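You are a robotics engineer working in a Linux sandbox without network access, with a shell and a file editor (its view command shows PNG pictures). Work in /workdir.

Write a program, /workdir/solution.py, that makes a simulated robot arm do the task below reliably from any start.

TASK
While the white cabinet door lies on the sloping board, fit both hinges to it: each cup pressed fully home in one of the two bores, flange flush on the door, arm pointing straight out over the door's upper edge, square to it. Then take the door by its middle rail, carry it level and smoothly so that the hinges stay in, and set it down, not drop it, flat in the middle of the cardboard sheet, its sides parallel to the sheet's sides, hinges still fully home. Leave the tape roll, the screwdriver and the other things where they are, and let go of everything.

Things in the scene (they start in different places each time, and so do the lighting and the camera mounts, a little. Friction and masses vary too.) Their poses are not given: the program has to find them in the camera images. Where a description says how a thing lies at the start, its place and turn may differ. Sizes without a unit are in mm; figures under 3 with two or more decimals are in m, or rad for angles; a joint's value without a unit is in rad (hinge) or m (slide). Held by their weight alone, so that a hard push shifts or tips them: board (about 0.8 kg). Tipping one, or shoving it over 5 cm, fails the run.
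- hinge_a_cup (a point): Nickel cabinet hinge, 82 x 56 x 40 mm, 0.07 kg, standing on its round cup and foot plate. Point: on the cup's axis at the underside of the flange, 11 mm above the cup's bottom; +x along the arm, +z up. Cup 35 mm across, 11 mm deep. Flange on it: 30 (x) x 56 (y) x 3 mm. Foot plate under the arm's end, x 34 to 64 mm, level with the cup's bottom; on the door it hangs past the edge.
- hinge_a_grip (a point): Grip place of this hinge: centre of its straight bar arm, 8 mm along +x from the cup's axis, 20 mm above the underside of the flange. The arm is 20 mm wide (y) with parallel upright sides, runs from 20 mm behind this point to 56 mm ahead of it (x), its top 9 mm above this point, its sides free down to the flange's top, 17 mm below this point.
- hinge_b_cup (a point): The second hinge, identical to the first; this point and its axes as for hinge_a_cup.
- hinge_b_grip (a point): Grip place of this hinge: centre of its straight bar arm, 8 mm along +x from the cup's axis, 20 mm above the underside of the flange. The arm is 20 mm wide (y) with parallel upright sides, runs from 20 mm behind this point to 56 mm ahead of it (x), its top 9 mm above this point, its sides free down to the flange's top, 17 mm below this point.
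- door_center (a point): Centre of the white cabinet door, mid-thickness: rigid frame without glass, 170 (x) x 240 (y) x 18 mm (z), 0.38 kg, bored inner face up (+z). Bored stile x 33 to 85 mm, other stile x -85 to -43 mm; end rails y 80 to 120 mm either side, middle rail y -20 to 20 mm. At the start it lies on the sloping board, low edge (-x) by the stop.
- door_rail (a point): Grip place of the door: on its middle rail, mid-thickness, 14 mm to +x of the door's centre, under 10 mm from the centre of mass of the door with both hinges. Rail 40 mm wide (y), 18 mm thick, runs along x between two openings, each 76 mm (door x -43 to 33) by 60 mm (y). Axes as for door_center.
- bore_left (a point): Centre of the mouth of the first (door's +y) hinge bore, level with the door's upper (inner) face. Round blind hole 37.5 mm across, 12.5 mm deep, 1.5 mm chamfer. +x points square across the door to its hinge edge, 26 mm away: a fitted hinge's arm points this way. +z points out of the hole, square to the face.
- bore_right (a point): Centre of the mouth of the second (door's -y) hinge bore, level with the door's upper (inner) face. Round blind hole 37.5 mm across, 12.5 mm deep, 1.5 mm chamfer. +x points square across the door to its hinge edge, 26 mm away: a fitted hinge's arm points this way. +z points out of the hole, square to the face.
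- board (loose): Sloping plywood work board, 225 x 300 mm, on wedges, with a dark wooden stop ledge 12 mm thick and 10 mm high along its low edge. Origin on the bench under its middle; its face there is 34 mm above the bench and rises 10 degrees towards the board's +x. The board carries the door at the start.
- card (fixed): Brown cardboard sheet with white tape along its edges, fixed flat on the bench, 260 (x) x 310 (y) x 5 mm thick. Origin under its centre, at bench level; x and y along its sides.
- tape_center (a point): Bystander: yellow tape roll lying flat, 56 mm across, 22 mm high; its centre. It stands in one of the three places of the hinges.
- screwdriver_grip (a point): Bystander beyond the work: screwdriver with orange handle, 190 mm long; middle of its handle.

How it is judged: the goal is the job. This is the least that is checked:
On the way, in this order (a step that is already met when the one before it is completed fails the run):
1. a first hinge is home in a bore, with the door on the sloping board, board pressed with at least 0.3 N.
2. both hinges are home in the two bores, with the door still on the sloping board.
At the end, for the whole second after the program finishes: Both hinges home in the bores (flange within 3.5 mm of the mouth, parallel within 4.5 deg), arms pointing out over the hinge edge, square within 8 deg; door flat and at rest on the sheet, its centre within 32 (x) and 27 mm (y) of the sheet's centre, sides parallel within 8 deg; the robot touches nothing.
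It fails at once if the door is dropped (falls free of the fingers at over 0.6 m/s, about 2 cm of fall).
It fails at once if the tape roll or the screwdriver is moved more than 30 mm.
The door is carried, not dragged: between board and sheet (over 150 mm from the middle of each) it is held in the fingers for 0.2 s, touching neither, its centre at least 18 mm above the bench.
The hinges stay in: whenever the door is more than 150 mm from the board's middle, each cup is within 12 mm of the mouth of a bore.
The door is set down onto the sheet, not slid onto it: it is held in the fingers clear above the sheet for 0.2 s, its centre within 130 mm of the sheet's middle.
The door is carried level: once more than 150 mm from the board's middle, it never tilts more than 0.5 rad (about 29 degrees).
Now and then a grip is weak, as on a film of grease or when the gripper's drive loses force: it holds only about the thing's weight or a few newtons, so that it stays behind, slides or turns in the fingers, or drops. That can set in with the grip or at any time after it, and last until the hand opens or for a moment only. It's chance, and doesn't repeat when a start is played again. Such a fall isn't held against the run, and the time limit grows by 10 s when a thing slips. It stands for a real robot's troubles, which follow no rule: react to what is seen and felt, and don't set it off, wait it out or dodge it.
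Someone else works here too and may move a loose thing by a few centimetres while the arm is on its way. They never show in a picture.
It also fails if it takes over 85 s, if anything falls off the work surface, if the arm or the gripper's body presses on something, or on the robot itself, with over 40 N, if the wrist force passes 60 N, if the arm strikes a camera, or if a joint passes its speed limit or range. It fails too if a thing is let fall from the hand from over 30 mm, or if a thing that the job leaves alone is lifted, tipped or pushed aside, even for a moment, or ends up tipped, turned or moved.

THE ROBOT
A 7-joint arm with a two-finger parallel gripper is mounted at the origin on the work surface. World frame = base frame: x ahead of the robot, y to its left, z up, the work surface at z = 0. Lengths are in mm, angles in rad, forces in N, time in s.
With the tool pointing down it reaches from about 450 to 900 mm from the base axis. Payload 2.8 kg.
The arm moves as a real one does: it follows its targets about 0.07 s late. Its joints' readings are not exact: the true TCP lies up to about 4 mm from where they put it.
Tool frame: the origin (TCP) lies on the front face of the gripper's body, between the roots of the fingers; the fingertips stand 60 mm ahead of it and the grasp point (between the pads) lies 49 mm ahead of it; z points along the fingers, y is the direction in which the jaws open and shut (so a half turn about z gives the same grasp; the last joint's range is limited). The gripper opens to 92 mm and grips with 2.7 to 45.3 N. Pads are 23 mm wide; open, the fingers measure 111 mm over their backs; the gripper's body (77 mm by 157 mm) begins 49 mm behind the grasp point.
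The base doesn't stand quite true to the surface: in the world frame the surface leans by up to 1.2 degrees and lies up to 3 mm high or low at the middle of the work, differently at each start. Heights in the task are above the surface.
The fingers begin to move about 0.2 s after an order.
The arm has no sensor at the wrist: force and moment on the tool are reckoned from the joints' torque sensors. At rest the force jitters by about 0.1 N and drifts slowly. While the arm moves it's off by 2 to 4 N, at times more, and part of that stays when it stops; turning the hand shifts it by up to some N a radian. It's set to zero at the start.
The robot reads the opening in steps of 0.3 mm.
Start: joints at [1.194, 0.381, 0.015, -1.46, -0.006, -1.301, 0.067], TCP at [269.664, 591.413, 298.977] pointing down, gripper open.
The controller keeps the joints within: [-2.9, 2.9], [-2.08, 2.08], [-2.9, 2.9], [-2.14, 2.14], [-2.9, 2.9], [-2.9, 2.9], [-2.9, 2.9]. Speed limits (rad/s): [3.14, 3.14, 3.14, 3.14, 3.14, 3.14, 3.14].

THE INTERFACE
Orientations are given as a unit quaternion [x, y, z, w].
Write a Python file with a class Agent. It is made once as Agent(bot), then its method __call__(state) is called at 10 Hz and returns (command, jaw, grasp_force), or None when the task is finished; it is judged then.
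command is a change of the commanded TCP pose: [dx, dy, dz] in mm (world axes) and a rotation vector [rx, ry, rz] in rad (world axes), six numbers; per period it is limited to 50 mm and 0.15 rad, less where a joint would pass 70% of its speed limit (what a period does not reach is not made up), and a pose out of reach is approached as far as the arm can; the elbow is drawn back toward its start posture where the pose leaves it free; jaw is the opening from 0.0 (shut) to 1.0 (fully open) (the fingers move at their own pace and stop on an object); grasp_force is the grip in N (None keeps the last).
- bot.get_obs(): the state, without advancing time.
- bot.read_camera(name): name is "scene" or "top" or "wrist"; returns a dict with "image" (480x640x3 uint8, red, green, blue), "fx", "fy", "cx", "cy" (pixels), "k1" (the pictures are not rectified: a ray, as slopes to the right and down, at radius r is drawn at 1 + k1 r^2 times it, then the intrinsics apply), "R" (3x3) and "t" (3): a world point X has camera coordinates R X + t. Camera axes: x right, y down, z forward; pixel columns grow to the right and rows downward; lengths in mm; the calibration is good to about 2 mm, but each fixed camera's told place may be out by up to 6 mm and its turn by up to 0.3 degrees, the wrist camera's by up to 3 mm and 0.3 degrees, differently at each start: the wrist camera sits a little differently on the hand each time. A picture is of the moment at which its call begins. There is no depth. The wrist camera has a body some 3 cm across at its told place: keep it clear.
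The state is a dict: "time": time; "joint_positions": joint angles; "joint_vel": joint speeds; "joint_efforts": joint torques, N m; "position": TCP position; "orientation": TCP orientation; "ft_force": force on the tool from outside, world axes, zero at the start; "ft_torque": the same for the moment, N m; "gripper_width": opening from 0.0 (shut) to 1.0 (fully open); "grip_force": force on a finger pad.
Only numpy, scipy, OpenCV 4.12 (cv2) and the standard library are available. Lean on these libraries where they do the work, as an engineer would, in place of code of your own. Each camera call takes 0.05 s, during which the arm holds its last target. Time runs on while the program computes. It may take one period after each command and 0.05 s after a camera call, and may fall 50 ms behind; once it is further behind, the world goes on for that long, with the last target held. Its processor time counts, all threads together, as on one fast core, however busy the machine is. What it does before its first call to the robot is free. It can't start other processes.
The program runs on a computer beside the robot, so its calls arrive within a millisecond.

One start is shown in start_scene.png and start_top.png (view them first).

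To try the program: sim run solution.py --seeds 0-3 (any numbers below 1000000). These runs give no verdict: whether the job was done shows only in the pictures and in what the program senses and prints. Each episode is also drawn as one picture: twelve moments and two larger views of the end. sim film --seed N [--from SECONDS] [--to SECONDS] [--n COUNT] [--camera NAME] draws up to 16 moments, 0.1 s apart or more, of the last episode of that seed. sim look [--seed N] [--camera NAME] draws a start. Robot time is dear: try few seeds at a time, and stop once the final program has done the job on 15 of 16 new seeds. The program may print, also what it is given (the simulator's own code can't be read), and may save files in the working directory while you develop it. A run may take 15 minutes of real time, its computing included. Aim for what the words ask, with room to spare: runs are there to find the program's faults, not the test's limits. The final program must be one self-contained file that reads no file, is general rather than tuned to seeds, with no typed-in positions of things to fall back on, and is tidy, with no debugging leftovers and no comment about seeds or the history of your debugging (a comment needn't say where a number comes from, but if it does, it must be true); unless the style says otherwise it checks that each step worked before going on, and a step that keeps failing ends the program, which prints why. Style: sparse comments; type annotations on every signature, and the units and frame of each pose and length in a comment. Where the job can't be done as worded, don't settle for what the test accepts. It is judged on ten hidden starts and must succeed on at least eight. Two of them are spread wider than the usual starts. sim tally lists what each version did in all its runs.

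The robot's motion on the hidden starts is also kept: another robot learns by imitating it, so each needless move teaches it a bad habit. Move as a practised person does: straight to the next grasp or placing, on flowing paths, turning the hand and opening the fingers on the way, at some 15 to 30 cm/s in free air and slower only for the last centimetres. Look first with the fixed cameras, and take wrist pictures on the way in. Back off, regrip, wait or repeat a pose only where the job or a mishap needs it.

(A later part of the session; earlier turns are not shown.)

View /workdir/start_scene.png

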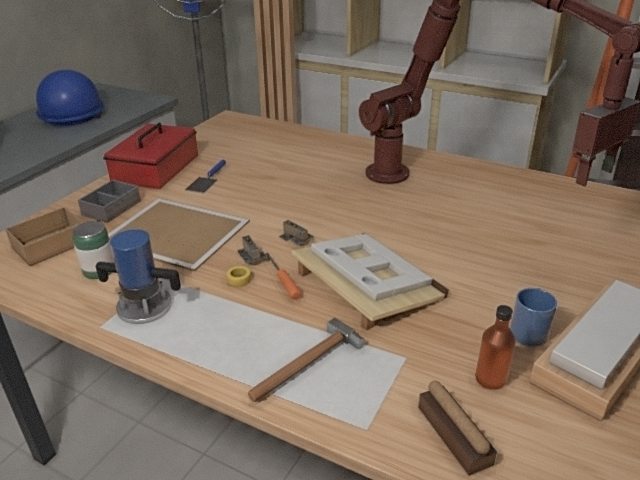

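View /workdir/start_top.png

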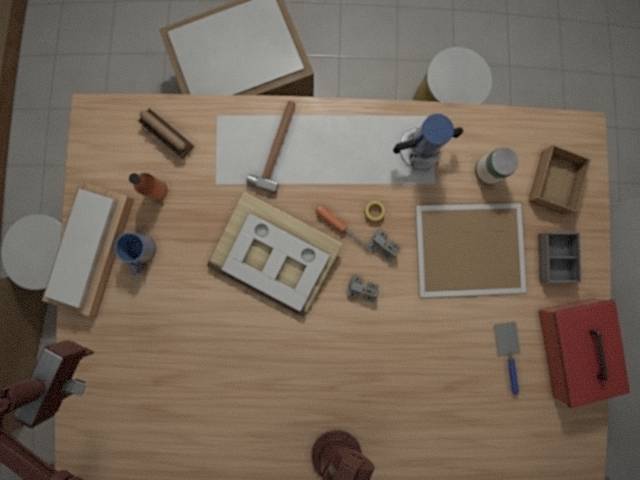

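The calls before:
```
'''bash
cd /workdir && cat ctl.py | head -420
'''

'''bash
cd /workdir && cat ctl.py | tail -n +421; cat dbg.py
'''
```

```text


# ---------------------------------------------------------------- paths

PERIOD = 0.1
ARM_LAG = 0.095  # s, from a target to the pose that the joints report
TURN_RATE = 1.35  # rad/s
# The hand frame lies at the grasp point: x towards the wrist camera, z back along the fingers.
TOOL_IN_HAND = pose((0, 0, 49), (np.pi, 0, 0))  # mm, hand frame
UP = np.array([0.0, 0.0, 1.0])

Command = tuple[Array, float, float]
Steps = Generator[Command, None, None]


class Mishap(Exception):
    """A step did not work."""


class Lost(Mishap):
    """A thing is no longer where the program can see or feel it."""


class Unseen(Lost):
    """The goal of a move did not show in the pictures."""


def to_vector(frame: Array, near: float | None = None) -> Array:
    """Hand pose as world position (mm), lean and yaw (rad); the yaw suits the last joint's range."""
    axis = np.cross(UP, frame[:3, 2])
    lean = axis * tilt(frame) / max(np.linalg.norm(axis), 1e-9)
    yaw = heading(pose(rotvec=-lean) @ frame)
    if near is None:
        near = np.arctan2(frame[1, 3], frame[0, 3]) + 0.07
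    return np.r_[frame[:3, 3], lean[:2], near + (yaw - near + np.pi) % (2 * np.pi) - np.pi]


def to_pose(vector: Array) -> Array:
    return pose(vector[:3], (*vector[3:5], 0)) @ pose(rotvec=(0, 0, vector[5]))


def tool_pose(state: dict[str, Any]) -> Array:
    """The TCP's pose, mm, world frame."""
    return pose(state["position"], Rotation.from_quat(state["orientation"]).as_rotvec())


def passes_near(start: Array, end: Array, thing: Array, distance: float) -> bool:
    """Whether the straight way between two poses comes within a distance (mm) of a third, in plan."""
    way = np.linspace(start[:2, 3], end[:2, 3], 30)
    return bool(np.linalg.norm(way - thing[:2, 3], axis=1).min() < distance)


def limited(vector: Array, shift: float, turn: float) -> Array:
    """The six-vector with its parts cut to a length in mm and an angle in rad."""
    return np.r_[vector[:3] * min(1, shift / (np.linalg.norm(vector[:3]) + 1e-9)),
                 vector[3:] * min(1, turn / (np.linalg.norm(vector[3:]) + 1e-9))]


@dataclass
class Route:
    """Shape of a move: straight out along the hand's axis, across, straight in along the goal's."""
    rise: float  # mm, straight part at the start
    height: float  # mm, world z of the grasp point for the crossing
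    entry: float  # mm, straight part at the end
    speed: float = 300.0  # mm/s
    accel: float = 700.0  # mm/s^2
    entry_speed: float = np.inf  # mm/s
    end_speed: float = 25.0  # mm/s
    look_speed: float = np.inf  # mm/s, sideways: no picture above it, since each halts the arm briefly


class Path:
    """A timed hand path between two pose vectors (world frame, mm and rad)."""

    def __init__(self, start: Array, end: Array, route: Route) -> None:
        self.start, self.end = start, end
        out, into = to_pose(start)[:3, 2], to_pose(end)[:3, 2]
        risen, gate = start[:3] + route.rise * out, end[:3] + route.entry * into
        gap = np.linalg.norm((gate - risen)[:2])
        bend = min(20.0, gap / 2)
        height = min(route.height, max(risen[2], gate[2]) + gap)
        first = risen + out * max(height - risen[2], bend) if route.rise else risen
        second = gate + into * max(height - gate[2], bend, min(0.4 * (first[2] - gate[2]), gap))
        across = (second - first) * min(0.5, 110 / (np.linalg.norm(second - first) + 1e-9))
        u = np.linspace(0, 1, 40)[:, None]
        bends = [(1 - u) ** 2 * a + 2 * u * (1 - u) * b + u ** 2 * c
                 for a, b, c in ((risen, first, first + across), (second - across, second, gate))]
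        corners = np.vstack([start[:3], *bends, end[:3]])
        run = np.r_[0, np.cumsum(np.linalg.norm(np.diff(corners, axis=0), axis=1) + 1e-6)]
        s = np.linspace(0, run[-1], max(int(run[-1] / 2), 12))
        self.points = np.column_stack([np.interp(s, run, column) for column in corners.T])
        ds = s[1]
        curvature = np.linalg.norm(np.gradient(np.gradient(self.points, ds, axis=0), ds, axis=0), axis=1)
        cap = np.minimum(np.sqrt(1.3 * route.accel / (curvature + 1e-6)), route.end_speed + 3.8 * (s[-1] - s))
        cap = np.where(s > s[-1] - route.entry, np.minimum(cap, route.entry_speed), cap)
        cap[0] = 10.0
        turn = np.linalg.norm(end[3:] - start[3:])
        self.ramp = min(0.4, np.sqrt(turn / 3.0) + 0.05)
        crossing = (s > route.rise) & (s < s[-1] - route.entry)
        for speed in route.speed * 0.92 ** np.arange(60):
            bound = np.minimum(cap, np.where(crossing, speed, route.speed)) ** 2
            gain = 2 * route.accel * s
            v = np.sqrt(np.minimum(np.minimum.accumulate(bound - gain) + gain,
                                   np.minimum.accumulate((bound + gain)[::-1])[::-1] - gain))
            self.times = np.r_[0, np.cumsum(2 * ds / (v[1:] + v[:-1]))]
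            self.clear, self.gate = np.interp([route.rise, s[-1] - route.entry], s, self.times)
            if self.gate - self.clear > turn / TURN_RATE + self.ramp:
                break
        self.duration = self.times[-1]

    def progress(self, t: float) -> float:
        """Share of the turn made by time t: none while leaving, all before entering."""
        grid = np.linspace(self.clear, self.gate + 1e-6, 60)
        rate = np.minimum(np.minimum(grid - grid[0], grid[-1] - grid), self.ramp)
        return float(np.interp(t, grid, np.cumsum(rate) / rate.sum()))

    def at(self, t: float) -> Array:
        return np.r_[[np.interp(t, self.times, column) for column in self.points.T],
                     self.start[3:] + self.progress(t) * (self.end[3:] - self.start[3:])]


# ---------------------------------------------------------------- the arm

class Arm:
    """Turns wanted hand poses into commands, and keeps what the arm feels."""

    def __init__(self, bot: Any) -> None:
        state = bot.get_obs()
        self.clock: Callable[[], float] = lambda: bot.get_obs()["time"]
        self.opening = JAW_SPAN  # mm, as ordered
        self.grip = 30.0  # N, as ordered
        self.forces: list[Array] = []
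        self.sense(state)
        self.target = to_vector(self.hand)  # world frame, mm and rad
        self.trail = [(self.time - PERIOD, self.target), (self.time, self.target)]

    def sense(self, state: dict[str, Any]) -> None:
        self.time = state["time"]
        self.hand = tool_pose(state) @ inv(TOOL_IN_HAND)  # mm, world frame
        self.width = state["gripper_width"] * JAW_SPAN  # mm
        self.squeeze = state["grip_force"]
        self.forces = [*self.forces[-5:], np.array(state["ft_force"])]

    def resting_force(self) -> Array:
        return np.median(self.forces, 0)

    def push(self, rest: Array) -> float:
        """Force against the fingers, along them, over the resting force."""
        return float((self.forces[-1] - rest) @ self.hand[:3, 2])

    def step(self, target: Array, free: bool = True) -> Command:
        """Command towards a pose vector; in free air it also makes up motion that was lost."""
        self.trail = [*self.trail[-12:], (self.time - 1e-3, self.target)]
        times, targets = np.array([t for t, _ in self.trail]), np.array([v for _, v in self.trail])
        expected = np.array([np.interp(self.time - ARM_LAG, times, column) for column in targets.T])
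        lost = expected - to_vector(self.hand, expected[5])
        moved = np.ptp(targets[times > self.time - 0.45], axis=0)
        sway = 0.03 * np.linalg.norm(moved[:3]) + 0.15 * np.linalg.norm(moved[:2]) + 15 * np.linalg.norm(moved[3:])
        slack = np.r_[0.3 + sway + 0.1 * moved[:3], [0.004 + 0.15 * np.linalg.norm(moved[3:]) + sway / 2000] * 3]
        lost -= np.clip(lost, -slack, slack)
        aim = target + (0.3 * limited(lost, 30, 0.1) if free else 0)
        turn = twist(to_pose(aim) @ inv(to_pose(self.target)))[3:]
        shift = (to_pose(aim) @ TOOL_IN_HAND - to_pose(self.target) @ TOOL_IN_HAND)[:3, 3]
        self.target = target
        self.trail.append((self.time + PERIOD - 2e-3, target))
        return np.r_[shift, turn], self.opening / JAW_SPAN, self.grip

    def settle(self) -> None:
        """At rest and unloaded, take the measured pose for the commanded one."""
        self.target = to_vector(self.hand, self.target[5])
        self.trail = [(self.time - PERIOD, self.target), (self.time, self.target)]

    def hold(self, periods: int = 1) -> Steps:
        for _ in range(periods):
            yield self.step(self.target, False)

    def slide(self, distance: float, free: bool = False) -> Command:
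        """One step along the hand's axis, mm, away from the work."""
        return self.step(self.target + np.r_[distance * to_pose(self.target)[:3, 2], 0, 0, 0], free)

    def brake(self) -> Steps:
        last = self.target - self.trail[-2][1]
        if np.linalg.norm(last[:3]) > 10:
            for share in (0.5, 0.2):
                yield self.step(self.target + share * last, False)

    def back_off(self, distance: float) -> Steps:
        """Withdraw along the hand's axis, mm."""
        for share in np.diff(1 - np.cos(np.linspace(0, np.pi, 2 + int(np.sqrt(distance) * 0.7)))) / 2:
            yield self.slide(distance * share)

    def travel(self, goal: Callable[[], Array], route: Route, look: Callable[[], bool] | None = None,
               each: Callable[[Path, float], None] | None = None) -> Generator[Command, None, bool]:
        """Follow a route to a hand pose (mm, world) that look() keeps up to date on the way.

        look() tells whether it saw the goal; the hand enters only on a recent sighting.
        Returns whether the hand was stopped by a contact on entering.
        """
        path = Path(self.target, to_vector(goal()), route)
        shift, drift = np.zeros(6), np.zeros(6)
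        t, looked, seen, waited, rest = 0.0, -9.0, -9.0, 0, self.resting_force()
        while t < path.duration:
            if each:
                each(path, t)
            left = path.gate - t
            if look is None:
                seen = self.time
            elif (left > -0.15 and t > 0.7 * path.clear and self.time - looked > (0.19 if left < 0.6 else 0.49)
                  and np.linalg.norm((self.target - self.trail[-2][1])[:2]) < route.look_speed * PERIOD):
                looked = self.time
                if look():
                    seen = looked
                self.time = self.clock()
            wanted = to_vector(goal(), path.end[5]) - path.end
            if abs(path.end[5] + wanted[5] - to_vector(goal())[5]) > 1 and abs(wanted[5]) > 0.15:
                wanted = to_vector(goal()) - path.end
            drift += limited(limited(0.6 * (wanted - shift), 12, 0.09) - drift, 5, 0.04)
            shift += drift
            behind = max(np.linalg.norm((wanted - shift)[:3]) / 100, np.linalg.norm((wanted - shift)[3:]) / 0.8)
            pace = 1.0
            if left > 0:
                if behind > 0.03 or route.look_speed == np.inf and self.time - seen > 0.6:
                    pace = min(1.0, left / (behind + 0.3))
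                    waited += left < 0.3 and behind < 0.03
                if waited > 8:
                    raise Unseen("the goal is not in sight")
                rest = self.resting_force()
                if t > path.clear and np.linalg.norm(self.forces[-1] - rest) > 16:
                    raise Mishap("the hand met something on the way")
            elif behind > 0.08:
                raise Mishap("the goal moved at the last moment")
            elif self.push(rest) > 6:
                return True
            t += PERIOD * pace
            yield self.step(path.at(t) + path.progress(t) * shift, left > -0.3)
        return False

    def press(self, force: float, depth: float, speed: float) -> Generator[Command, None, bool]:
        """Advance along the fingers by up to depth (mm) until they are pushed back with force."""
        rest = self.resting_force()
        for _ in range(int(depth / (speed * PERIOD))):
            yield self.slide(-speed * PERIOD)
            if self.push(rest) > force:
                return True
        return False

    def close(self, width: float) -> Steps:
        """Wait for the ordered grip to take hold of something of that width (mm)."""
        for _ in range(10):
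            if self.squeeze > 0.6 * self.grip or self.width < width - 6:
                break
            yield self.step(self.target, False)
        if abs(self.width - width) > 3:
            raise Mishap(f"the fingers closed to {self.width:.0f} mm, not {width:.0f} mm")
        if self.squeeze < 0.6 * self.grip:
            raise Mishap("the grip is weak")
        self.settle()

    def release(self, opening: float) -> Steps:
        """Open to a width in mm and wait until the pads are clear."""
        self.opening, clear = opening, min(self.width + 5, opening - 2)
        for _ in range(10):
            if self.width > clear:
                return
            yield self.step(self.target, False)
        raise Mishap("the fingers did not open")


# ---------------------------------------------------------------- the scene

DOOR_ON_BENCH = pose((-17, 0, 40.2), (0, -SLOPE, 0))  # mm, board frame
CARD_THICKNESS = 5.0  # mm
BORES = [pose((BORE_X, y, FACE_Z)) for y in (BORE_Y, -BORE_Y)]  # mm, door frame
IN_HAND = spread((2, 0.5, 2), (0.5, 3, 0.5))
SLIPS = [pose((0, 0, drop), (0, pitch, 0))  # mm, hand frame
         for pitch in np.radians((0, 8, -8, 17, -17, 27)) for drop in (0, -6, -12)]
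LEANS = [pose((36, 0, 29), (roll, pitch, 0)) @ pose((-36, 0, -29))  # mm, hinge frame, about the slot
         for roll in (0, 0.33, -0.33) for pitch in (0, 0.25, -0.25, 0.5, -0.5)]
GOOD_FIT, FAIR_FIT = 0.72, 0.55
WHOLE_DOOR = 240  # edge samples in sight for a sure fit of the door's lean


def best(*fits: Estimate) -> Estimate:
    return max(fits, key=lambda fit: fit.support)


class Scene:
    """What the cameras tell of the door, the hinges and the sheet. Poses in mm, world frame."""

    def __init__(self, bot: Any) -> None:
        self.bot = bot
        self.bench = np.eye(4)  # some frame on the work surface
        self.bench_known = False
        self.top_errors: list[Array] = []  # mm, world frame: first wrist sightings less the top camera's
        self.survey(View(bot.read_camera("top")))
        self.calibrate()

    def survey(self, top: View) -> None:
        score, door = search(top, DOOR, pose((560, 150, 42)), (300, 420), np.radians(np.arange(-78, 79, 6)), 8)[0]
        if score < 0.25:
            raise Mishap("the door is not in the top picture")
        rough = Estimate(door @ pose(rotvec=(0, -SLOPE, 0)), spread((8, 8, 1), (0.3, 0.3, 5)))
        self.door = Estimate(refine(top, DOOR, rough, (4, 2, 2)).pose, spread((8, 8, 5), (0.8, 0.8, 2)))

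        score, card = search(top, CARD, pose((560, -150, 0)), (300, 420), np.radians(np.arange(-60, 61, 3)), 6)[0]
        if score < 0.12:
            raise Mishap("the cardboard sheet is not in the top picture")
        rough = Estimate(card, spread((6, 6, 1), (0.2, 0.2, 3)))
        self.card = refine(top, CARD, rough, (3, 2, 2)).pose

        between = pose((580, (door[1, 3] + card[1, 3]) / 2, 11))
        self.hinges: list[Estimate] = []
        for score, frame in search_hinges(top, between, (260, abs(door[1, 3] - card[1, 3]) / 2), 20):
            middle = hinge_middle(frame)
            on_board = (np.abs(apply(inv(door), middle)[:2]) < (100, 135)).all()
            taken = any(np.linalg.norm(middle - hinge_middle(hinge.pose)) < 45 for hinge in self.hinges)
            if score > 0.8 and not on_board and not taken and len(self.hinges) < 2:
                self.hinges.append(Estimate(frame, spread((8, 8, 4), (0.7, 0.7, 5))))
        if len(self.hinges) < 2:
            raise Mishap("two hinges are not in the top picture")
        # The nearer hinge goes first, into the bore that the second need not be carried over.
        self.hinges.sort(key=lambda hinge: np.linalg.norm(hinge.pose[:2, 3] - door[:2, 3]))
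        self.bores = sorted(BORES, key=lambda bore: -np.linalg.norm((door @ bore - self.hinges[1].pose)[:2, 3]))

    def calibrate(self) -> None:
        """Find how the wrist camera truly sits on the hand, from the open fingers in its picture."""
        tool = tool_pose(self.bot.get_obs())
        self.shot = self.bot.read_camera("wrist")
        view = View(self.shot)
        prior = Estimate(tool, spread((2, 2, 2), (0.05, 0.05, 0.1)))
        fit = best(*(refine(view, FINGERS, prior, (10, 6, 3, 2), tool @ pose((x, 0, 0))) for x in (-2, 0, 2)))
        self.camera_in_hand = TOOL_IN_HAND @ inv(fit.pose if fit.support > 0.45 else tool) @ view.camera
        self.mount_error = inv(TOOL_IN_HAND @ inv(tool) @ view.camera) @ self.camera_in_hand  # camera frame

    def in_view(self, arm: Arm, model: Model, frame: Array) -> int:
        """How many edge samples a wrist picture would show now."""
        view = View(self.shot, arm.hand @ self.camera_in_hand)
        view.hide(arm.hand @ TOOL_IN_HAND, hand_hulls(arm.width))
        return len(in_sight(view, model, frame))

    def picture(self, arm: Arm) -> tuple[View, Array]:
        """A wrist picture with the gripper masked, and the hand's pose at its moment."""
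        shot = self.bot.read_camera("wrist")
        view = View(shot, View(shot).camera @ self.mount_error)
        hand = view.camera @ inv(self.camera_in_hand)
        view.hide(hand @ TOOL_IN_HAND, hand_hulls(arm.width))
        return view, hand

    def is_home(self, index: int) -> bool:
        off = twist(inv(self.door.pose @ self.bores[index]) @ self.hinges[index].pose)
        return bool(np.linalg.norm(off[:2]) < 4 and -5 < off[2] < 2.8
                    and np.linalg.norm(off[3:5]) < np.radians(3.5) and abs(off[5]) < np.radians(5.5))

    def is_placed(self) -> bool:
        off = twist(inv(self.door_goal()) @ self.door.pose)
        return bool(np.linalg.norm(off[:2]) < 18 and np.linalg.norm(off[3:]) < np.radians(5))

    def move_door(self, door: Estimate) -> None:
        """Take a new pose of the door; the hinges that sit in it go along."""
        for index, hinge in enumerate(self.hinges):
            if self.is_home(index):
                hinge.pose = door.pose @ inv(self.door.pose) @ hinge.pose
        self.door = door

    def flat(self, frame: Array, height: float) -> Array:
        """The pose laid flat at a height (mm) above the work surface."""
        local = inv(self.bench) @ frame
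        return self.bench @ pose((local[0, 3], local[1, 3], height), (0, 0, heading(local)))

    def masked(self, view: View, door: Array, held: int | None = None) -> View:
        """The view without the hinges, for a door that may have moved to that pose."""
        view = copy(view)
        view.hidden = view.hidden.copy()
        for index, hinge in enumerate(self.hinges):
            rides = index != held and self.is_home(index)
            view.hide(door @ inv(self.door.pose) @ hinge.pose if rides else hinge.pose, HINGE_HULLS)
        return view

    def see_door(self, view: View, held: int | None = None) -> bool:
        """Update the resting door; search afresh if it is not where it was."""
        known = self.door
        clear = self.masked(view, known.pose, held)
        if len(in_sight(clear, DOOR, known.pose)) < 70:
            return False
        prior = Estimate(known.pose, known.cov + spread((0.7, 0.7, 0.5), (0.04, 0.04, 0.1)))
        fit = refine(clear, DOOR, prior, (5, 3, 2) if known.cov[0, 0] < 3 else (12, 6, 3, 2))
        if fit.support < GOOD_FIT - 0.05:
            loose = spread((5, 5, 2), (0.7, 0.7, 3))
            for _, frame in search(clear, DOOR, known.pose, (64, 64), np.radians(np.arange(-18, 19, 3)), 3, 3):
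                again = refine(self.masked(view, frame, held), DOOR, Estimate(frame, loose), (12, 7, 4, 3, 2))
                moved = np.linalg.norm(twist(inv(known.pose) @ again.pose) * (1, 1, 0, 0, 0, 90))
                if again.support > fit.support + 0.1 and again.count >= 70 and (moved > 6 or fit.support < FAIR_FIT):
                    fit = again
                if fit.support > GOOD_FIT:
                    break
        if fit.support < FAIR_FIT:
            return False
        if known.count == 0:
            self.top_errors.append((fit.pose - known.pose)[:2, 3])
        self.move_door(fit)
        if not self.bench_known and fit.count > WHOLE_DOOR:
            self.learn_bench()
        return True

    def learn_bench(self) -> None:
        """The door on its board tells the height and lean of the work surface."""
        self.bench, self.bench_known = self.door.pose @ inv(DOOR_ON_BENCH), True
        for hinge in self.hinges:
            if hinge.count == 0:
                hinge.pose = self.flat(hinge.pose, 11)

    def find_hinge(self, view: View, index: int, plane: Array, span: float, cov: Array,
                   leans: Sequence[Array] = (np.eye(4),)) -> Estimate:
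        """Search within span (mm) on a plane for a hinge that is not the other one."""
        fit = Estimate(self.hinges[index].pose, cov)
        for _, frame in search_hinges(view, plane, (span, span), 5):
            own, other = (np.linalg.norm(hinge_middle(frame) - hinge_middle(self.hinges[i].pose))
                          for i in (index, 1 - index))
            for lean in leans:
                if other > min(own, 40) and fit.support < GOOD_FIT:
```

```text
                    again = refine(view, HINGE, Estimate(frame @ lean, cov), (6, 4, 2, 2))
                    fit = best(fit, again) if again.count >= 90 else fit
        return fit

    def see_hinge(self, view: View, index: int) -> bool:
        """Update a resting hinge; search afresh if it is not where it was."""
        known = self.hinges[index]
        if len(in_sight(view, HINGE, known.pose)) < 100:
            return False
        fit = Estimate(known.pose, known.cov)
        if known.count:
            fit = refine(view, HINGE, Estimate(known.pose, known.cov + spread((0.8, 0.8, 0.8), (0.2, 0.2, 0.4))), (6, 3, 2))
        if fit.support < GOOD_FIT:
            fit = best(fit, self.find_hinge(view, index, known.pose @ pose((25, 0, 0)), 80, spread((3, 3, 3), (1, 1, 3))))
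        if fit.support < FAIR_FIT:
            return False
        if known.count == 0:
            self.top_errors.append((fit.pose - known.pose)[:2, 3])
            self.bench[2, 3] += 0.7 * ((inv(self.bench) @ fit.pose)[2, 3] - 11)
        self.hinges[index] = fit
        return True

    def door_goal(self) -> Array:
        """The door's place on the sheet, less what the top camera was out by for the other things."""
        error = np.median(self.top_errors[:3], 0)
        return self.flat(pose((*error, 0)) @ self.card, CARD_THICKNESS + FACE_Z)

    def recover_door(self, view: View) -> bool:
        """Search widely for a door that may have fallen and may lie askew."""
        fit, loose = Estimate(self.door.pose, self.door.cov), spread((10, 10, 12), (7, 7, 5))
        for height in (12, 28, 44):
            for _, frame in search(view, DOOR, self.flat(self.door.pose, height), (130, 130), np.radians(np.arange(-45, 46, 5)), 6, 2):
                for lean in ((0, 0, 0), (0, -SLOPE, 0), (SLOPE, 0, 0), (-SLOPE, 0, 0)):
                    start = Estimate(frame @ pose(rotvec=lean), loose)
                    fit = best(fit, refine(self.masked(view, start.pose), DOOR, start, (14, 10, 6, 3, 2)))
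        if fit.support < FAIR_FIT or fit.count < 200:
            return False
        self.move_door(fit)
        return True

    def recover_hinge(self, view: View, index: int) -> bool:
        """Search widely for a hinge that stands or leans on the bench, the board or the door."""
        last, loose = self.hinges[index].pose @ pose((25, 0, 0)), spread((4, 4, 10), (10, 10, 5))
        fit = Estimate(last, loose)
        for leans in (LEANS[:1], LEANS[1:]):
            for height in (11, 32, 53, 74):
                if fit.support < GOOD_FIT:
                    fit = best(fit, self.find_hinge(view, index, self.flat(last, height), 190, loose, leans))
        if fit.support < FAIR_FIT or tilt(fit.pose) > np.radians(42):
            return False
        self.hinges[index] = fit
        return True


class Held:
    """A thing in the fingers: where it was taken from and how it lies between the pads."""

    def __init__(self, origin: Array, hand: Array, width: float) -> None:
        self.origin = origin  # mm, world frame
        self.width = width  # mm
        self.taken = inv(hand) @ origin  # mm, hand frame
        self.fit = Estimate(self.taken, IN_HAND)  # mm, hand frame

    def see(self, view: View, hand: Array, model: Model) -> bool:
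        """Update the pose in the hand, allowing for a slide or turn between the pads."""
        known = self.fit
        fit = refine(view, model, Estimate(hand @ known.pose, known.cov + IN_HAND / 30), (6, 3, 2))
        for frame in [self.origin, *(hand @ slip @ known.pose for slip in SLIPS)]:
            if fit.support > GOOD_FIT - 0.05:
                break
            again = refine(view, model, Estimate(frame, 4 * IN_HAND), (12, 6, 3, 2))
            if again.support > fit.support + 0.05:
                fit = again
        if fit.support < FAIR_FIT:
            return False
        self.fit = Estimate(inv(hand) @ fit.pose, fit.cov, fit.support, fit.count)
        return True

    def slip(self) -> tuple[float, float]:
        """How far it has sunk (mm) and turned (rad) between the pads."""
        moved = twist(inv(self.fit.pose @ inv(self.taken)))
        return float(moved[2]), float(abs(moved[4]))


# ---------------------------------------------------------------- the task

HINGE_GRIP = pose((9, 0, 20))  # mm, hinge frame
RAIL_GRIP = pose((18, 0, 5))  # mm, door frame: near the centre of mass, fingertips off the board
BORE_AIM = pose((-0.8, 0, 1.5))  # mm, bore frame: the arm runs a little outwards as it descends
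HINGE_OPENING, RAIL_OPENING = 42.0, 64.0  # mm
WRIST_IN_HAND = pose((0, 0, 284))  # mm, hand frame: where the last three joint axes meet
MAX_MISHAPS = 6


def wrist_reach(hand: Array) -> float:
    """Distance of the wrist from the base axis, mm, for a hand pose in the world frame."""
    return float(np.linalg.norm((hand @ WRIST_IN_HAND)[:2, 3]))


class Agent:
    def __init__(self, bot: Any) -> None:
        self.bot = bot
        self.arm: Arm | None = None
        self.held: Held | None = None
        self.steps = self.job()

    def __call__(self, state: dict[str, Any]) -> Command | None:
        if self.arm is not None:
            self.arm.sense(state)
        try:
            return next(self.steps, None)
        except Mishap as reason:
            print(f"Giving up: {reason}.")
            return None

    def job(self) -> Steps:
        self.scene = scene = Scene(self.bot)
        self.arm = Arm(self.bot)
        mishaps = 0
        while True:
            index = next((i for i in range(2) if not scene.is_home(i)), None)
            if index is None and scene.is_placed():
                print("Done: both hinges are home and the door lies on the sheet.")
                return
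            try:
                if index is None:
                    yield from self.pick_door()
                    yield from self.place_door()
                else:
                    yield from self.pick_hinge(index)
                    yield from self.insert_hinge(index)
            except Mishap as reason:
                mishaps += 1
                print(f"Mishap at {self.arm.time:.1f} s: {reason}.")
                yield from self.let_go(index)
                if mishaps > MAX_MISHAPS:
                    raise
                if isinstance(reason, Lost):
                    yield from self.look_around(index)

    def route(self, rise: float, height: float, entry: float) -> Route:
        """A route for the empty hand (mm); it starts straight only if the fingers are still low."""
        return Route(rise if self.arm.target[2] < height - 20 else 0, height, entry)

    def grasp(self, goal: Callable[[], Array], route: Route, look: Callable[[], bool],
              opening: float, width: float, grip: float) -> Steps:
        """Reach a hand pose (mm, world) with the fingers open (mm) and close on a width (mm)."""
        def fingers(path: Path, t: float) -> None:
            if t > path.duration - 0.2:
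                self.arm.opening, self.arm.grip = 0.0, grip
            elif t >= path.clear:
                self.arm.opening = opening

        if (yield from self.arm.travel(goal, route, look, fingers)):
            raise Mishap("the fingers met something")
        self.arm.opening = 0.0
        yield from self.arm.close(width)

    def feel(self, path: Path, t: float) -> None:
        if self.arm.width < self.held.width - 6:
            raise Lost("it slipped out of the fingers")

    def pick_hinge(self, index: int) -> Steps:
        scene, arm = self.scene, self.arm

        def look() -> bool:
            door_shows = not scene.bench_known and scene.in_view(arm, DOOR, scene.door.pose) > WHOLE_DOOR + 40
            if not door_shows and scene.in_view(arm, HINGE, scene.hinges[index].pose) < 100:
                return False
            view, _ = scene.picture(arm)
            if door_shows:
                scene.see_door(view)
            return scene.see_hinge(view, index)

        route = self.route(28, max(scene.hinges[index].pose[2, 3] + 100, scene.door.pose[2, 3] + 85), 32)
        yield from self.grasp(lambda: scene.hinges[index].pose @ HINGE_GRIP, route, look, HINGE_OPENING, 20, 22)
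        self.held = Held(scene.hinges[index].pose, arm.hand, 20)

    def insert_hinge(self, index: int) -> Steps:
        scene, arm, held = self.scene, self.arm, self.held

        def goal() -> Array:
            return scene.door.pose @ scene.bores[index] @ BORE_AIM @ inv(held.fit.pose)

        def see_both() -> bool:
            view, hand = scene.picture(arm)
            if not held.see(view, hand, HINGE):
                raise Lost("the hinge is not where the fingers took it")
            scene.hinges[index] = Estimate(hand @ held.fit.pose, held.fit.cov, held.fit.support, held.fit.count)
            return scene.see_door(view, index)

        def look() -> bool:
            seen = see_both()
            sunk, turned = held.slip()
            just_lifted = np.linalg.norm((scene.hinges[index].pose - held.origin)[:3, 3]) < 50
            if sunk > (4 if just_lifted else 9) or turned > (0.12 if just_lifted or wrist_reach(goal()) < 415 else 0.35):
                raise Mishap("the hinge slips in the fingers")
            return seen

        over_other = scene.is_home(1 - index) and passes_near(held.origin, goal(), scene.hinges[1 - index].pose, 105)
        route = Route(40, scene.door.pose[2, 3] + (115 if over_other else 80), 20, entry_speed=35, end_speed=7)
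        for retreat in (0, 50, 110):
            if retreat:
                yield from arm.back_off(retreat)
                scene.door.cov = spread((3, 3, 2), (0.5, 0.5, 1.5))
                see_both()
                route = replace(route, rise=0, height=0)
            try:
                if not (yield from arm.travel(goal, route, look, self.feel)):
                    yield from arm.press(3, 5, 6)
            except Unseen:
                continue
            see_both()
            if scene.is_home(index):
                yield from arm.release(HINGE_OPENING)
                self.held = None
                return
            print(f"At {arm.time:.1f} s the cup is not home.")
        raise Mishap("the cup does not go home")

    def pick_door(self) -> Steps:
        scene, arm = self.scene, self.arm

        def look() -> bool:
            view, _ = scene.picture(arm)
            if not scene.see_door(view):
                return False
            if scene.door.count > 200:
                for index in range(2):
                    if scene.see_hinge(view, index) and not scene.is_home(index):
                        raise Mishap("a hinge is not home")
            return True

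        # Close to the base the arm cannot lean as far as the door does.
        upright = pose(rotvec=(0, np.clip((462 - wrist_reach(scene.door.pose @ RAIL_GRIP)) / 284, 0, SLOPE), 0))
        route = self.route(26, scene.door.pose[2, 3] + 85, 30)
        yield from self.grasp(lambda: scene.door.pose @ RAIL_GRIP @ upright, route, look, RAIL_OPENING, 40, 45)
        self.held = Held(scene.door.pose, arm.hand, 40)

    def place_door(self) -> Steps:
        scene, arm, held = self.scene, self.arm, self.held

        def follow(hand: Array) -> None:
            scene.move_door(Estimate(hand @ held.fit.pose, IN_HAND, held.fit.support, held.fit.count))

        def look() -> bool:
            view, hand = scene.picture(arm)
            follow(hand)
            held.see(scene.masked(view, scene.door.pose), hand, DOOR)
            follow(hand)
            sunk, turned = held.slip()
            just_lifted = np.linalg.norm((scene.door.pose - held.origin)[:2, 3]) < 40
            if just_lifted and (sunk > 5 or turned > 0.15):
                raise Mishap("the door slips in the fingers")
            return True

        def goal() -> Array:
            return scene.door_goal() @ pose((0, 0, 3)) @ inv(held.fit.pose)

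        route = Route(22, max(held.origin[2, 3], scene.bench[2, 3] + 40) + 48, 14, speed=220, accel=400, end_speed=10, look_speed=50)
        if not (yield from arm.travel(goal, route, look, self.feel)) and not (yield from arm.press(5, 20, 10)):
            raise Lost("the door did not meet the sheet")
        follow(arm.hand)
        yield from arm.release(RAIL_OPENING)
        self.held = None
        yield from arm.back_off(65)
        view, _ = scene.picture(arm)
        if not (scene.see_door(view) and scene.see_hinge(view, 0) and scene.see_hinge(view, 1)):
            raise Lost("the door and its hinges are not as they were set down")

    def let_go(self, index: int | None) -> Steps:
        """After a mishap: put back what is still in the fingers, open them and draw back."""
        scene, arm, held = self.scene, self.arm, self.held
        last = None if held is None else arm.hand @ held.fit.pose
        yield from arm.brake()
        if held is not None:
            if arm.width > held.width - 6 and np.linalg.norm((last - held.origin)[:3, 3]) > 3:
                with suppress(Lost):
                    yield from self.put_back(index is None)
                last = arm.hand @ held.fit.pose
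            if np.linalg.norm((last - held.origin)[:2, 3]) < 25:
                last = held.origin
            thing = Estimate(last, spread((2, 2, 2), (1, 1, 2)), count=1)
            if index is None:
                scene.move_door(thing)
            else:
                scene.hinges[index] = thing
        self.held = None
        yield from arm.release(RAIL_OPENING if index is None else HINGE_OPENING)
        low = scene.door.pose @ RAIL_GRIP if index is None else scene.hinges[index].pose @ HINGE_GRIP
        if arm.target[2] < low[2, 3] + 30:
            yield from arm.back_off(min(low[2, 3] + 35 - arm.target[2], 45))

    def put_back(self, is_door: bool) -> Steps:
        """Lower a slipping thing onto the place it was taken from."""
        arm, held = self.arm, self.held
        rest = held.origin @ inv(held.fit.pose if is_door else held.taken)
        off = (inv(rest) @ to_pose(arm.target))[:3, 3]
        if np.linalg.norm(off[:2]) > 8 or off[2] > 45:
            route = Route(10, self.scene.door.pose[2, 3] + (0 if is_door else 95), 10, speed=200, accel=500)
            yield from arm.travel(lambda: rest @ pose((0, 0, 12 if is_door else 35)), route, each=self.feel)
        floor = rest[2, 3] - (3 if is_door else 0)
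        if (yield from arm.press(4, arm.target[2] - floor, 25)) and not is_door:
            arm.grip = 3.0  # lets a hinge that has turned swivel flat
            yield from arm.hold(2)
            yield from arm.press(4, arm.target[2] - floor, 25)

    def look_around(self, index: int | None) -> Steps:
        """Rise over a lost hinge (or the door, for None) and search for it and for the rest."""
        scene, arm = self.scene, self.arm
        last = scene.door.pose if index is None else scene.hinges[index].pose
        standing = index is not None and abs((inv(scene.bench) @ last)[2, 3] - 11) < 8
        if standing and scene.see_hinge(scene.picture(arm)[0], index):
            return
        for height in (220, 310):
            above = to_pose(np.r_[last[:2, 3], height, 0, 0, arm.target[5]]) @ pose((-15, 0, 0))
            yield from arm.travel(lambda: above, Route(0, 0, 0, end_speed=60))
            view, _ = scene.picture(arm)
            door_seen = scene.see_door(view) or index is None and scene.recover_door(view)
            if index is None:
                found = door_seen and all(scene.see_hinge(view, i) or scene.recover_hinge(view, i) for i in range(2))
            else:
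                found = scene.recover_hinge(view, index)
            if found:
                return
        raise Mishap("the door with its hinges is not to be found" if index is None else "the hinge is not to be found upright")


import pickle, os, time as _time
np.set_printoptions(precision=2, suppress=True, linewidth=190)
_A = Agent; G = {}
class _Bot:
    def __init__(s, bot): s.bot = bot; s.pics = []
    def get_obs(s): return s.bot.get_obs()
    def read_camera(s, n):
        st = s.bot.get_obs(); c = s.bot.read_camera(n); s.pics.append({**c, 'name': n, 'st': st, 'ev': []}); return c
def say(*a, loud=False):
    s = G['a']; m = f"{s.arm.time if s.arm else 0:6.2f} " + ' '.join(str(x) for x in a); s.txt.append(m)
    if loud: print(m)
class Agent(_A):
    def __init__(s, bot):
        G['a'] = s; s.log = []; s.txt = []; s.phase = ''; s.t0 = 0; _A.__init__(s, _Bot(bot))
    def tamper(s, st, r): return r
    def __call__(s, st):
        t = _time.process_time()
        try: r = _A.__call__(s, st)
        except Exception:
            import traceback; print(traceback.format_exc()); r = None
        if r is not None: r = s.tamper(st, r)
        s.log.append((st, r, s.arm.target.copy() if s.arm else None, _time.process_time() - t))
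        if r is None:
            for n in ('wrist', 'top'): s.bot.read_camera(n)
            c = s.bot.pics[0]; tag = '%.0f_%.0f' % tuple(abs(c['t'][:2] * 10)); sc = s.scene
            f = lambda T: (lambda o: f"{o[:3].round(1)}{np.degrees(o[3:]).round(1)}")(twist(T))
            print('tag', tag, 'maxcpu', round(max(l[3] for l in s.log[1:] or s.log), 3), 'door', f(inv(sc.door_goal()) @ sc.door.pose), 'toperr', *np.round(sc.top_errors))
            print('hinges', *[f(inv(sc.door.pose @ sc.bores[i]) @ sc.hinges[i].pose) for i in range(2)], 'seats', *G.get('seat', []))
            os.makedirs(f'd/i_{tag}', exist_ok=True)
            for i, p in enumerate(s.bot.pics): np.save(f'd/i_{tag}/{i}.npy', p.pop('image'))
            pickle.dump(dict(log=s.log, pics=s.bot.pics, txt=s.txt, mount=sc.mount_error, cih=sc.camera_in_hand), open(f'd/r_{tag}.pkl', 'wb'))
            open(f'd/r_{tag}.txt', 'w').write('\n'.join(s.txt) + '\n')
        return r
def _ev(name, ok, e, T, view):
    P = G['a'].bot.pics; P[-1]['ev'].append((name, ok, T.copy(), e.support, e.count, np.packbits(view.hidden)))
    say(' pic', len(P) - 1, name, ok, twist(e.pose)[:3], np.degrees(to_vector(e.pose, 0)[3:]), round(e.support, 2), e.count)
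def _m(cls, n, post):
    o = getattr(cls, n)
    def f(s, *a):
        r = o(s, *a); post(s, r, *a); return r
    setattr(cls, n, f)
for _n in ('see_door', 'recover_door'): _m(Scene, _n, lambda s, r, v, h=None: _ev('door', r, s.door, s.door.pose, s.masked(v, s.door.pose, h)))
for _n in ('see_hinge', 'recover_hinge'): _m(Scene, _n, lambda s, r, v, i: _ev('hinge', r, s.hinges[i], s.hinges[i].pose, v))
#, lambda s, r, v: _ev('card', s.card.count > 0, s.card, s.card.pose, v))
_m(Held, 'see', lambda s, r, v, h, m: _ev('heldH' if m is HINGE else 'heldD', r, s.fit, h @ s.fit.pose, v))
def _wrap(n):
    def f(s, *a, **k):
        say(n); s.phase = n; s.t0 = s.arm.time
        try: r = yield from getattr(_A, n)(s, *a, **k)
        except Mishap as e: say('MISHAP in', n, e); raise
        if n == 'insert_hinge':
            sc = s.scene; G.setdefault('seat', []).append(twist(inv(sc.door.pose @ sc.bores[a[0]]) @ sc.hinges[a[0]].pose)[:3].round(1))
        return r
    setattr(Agent, n, f)
for _n in ('pick_hinge', 'insert_hinge', 'pick_door', 'place_door', 'let_go', 'put_back', 'look_around'): _wrap(_n)
```

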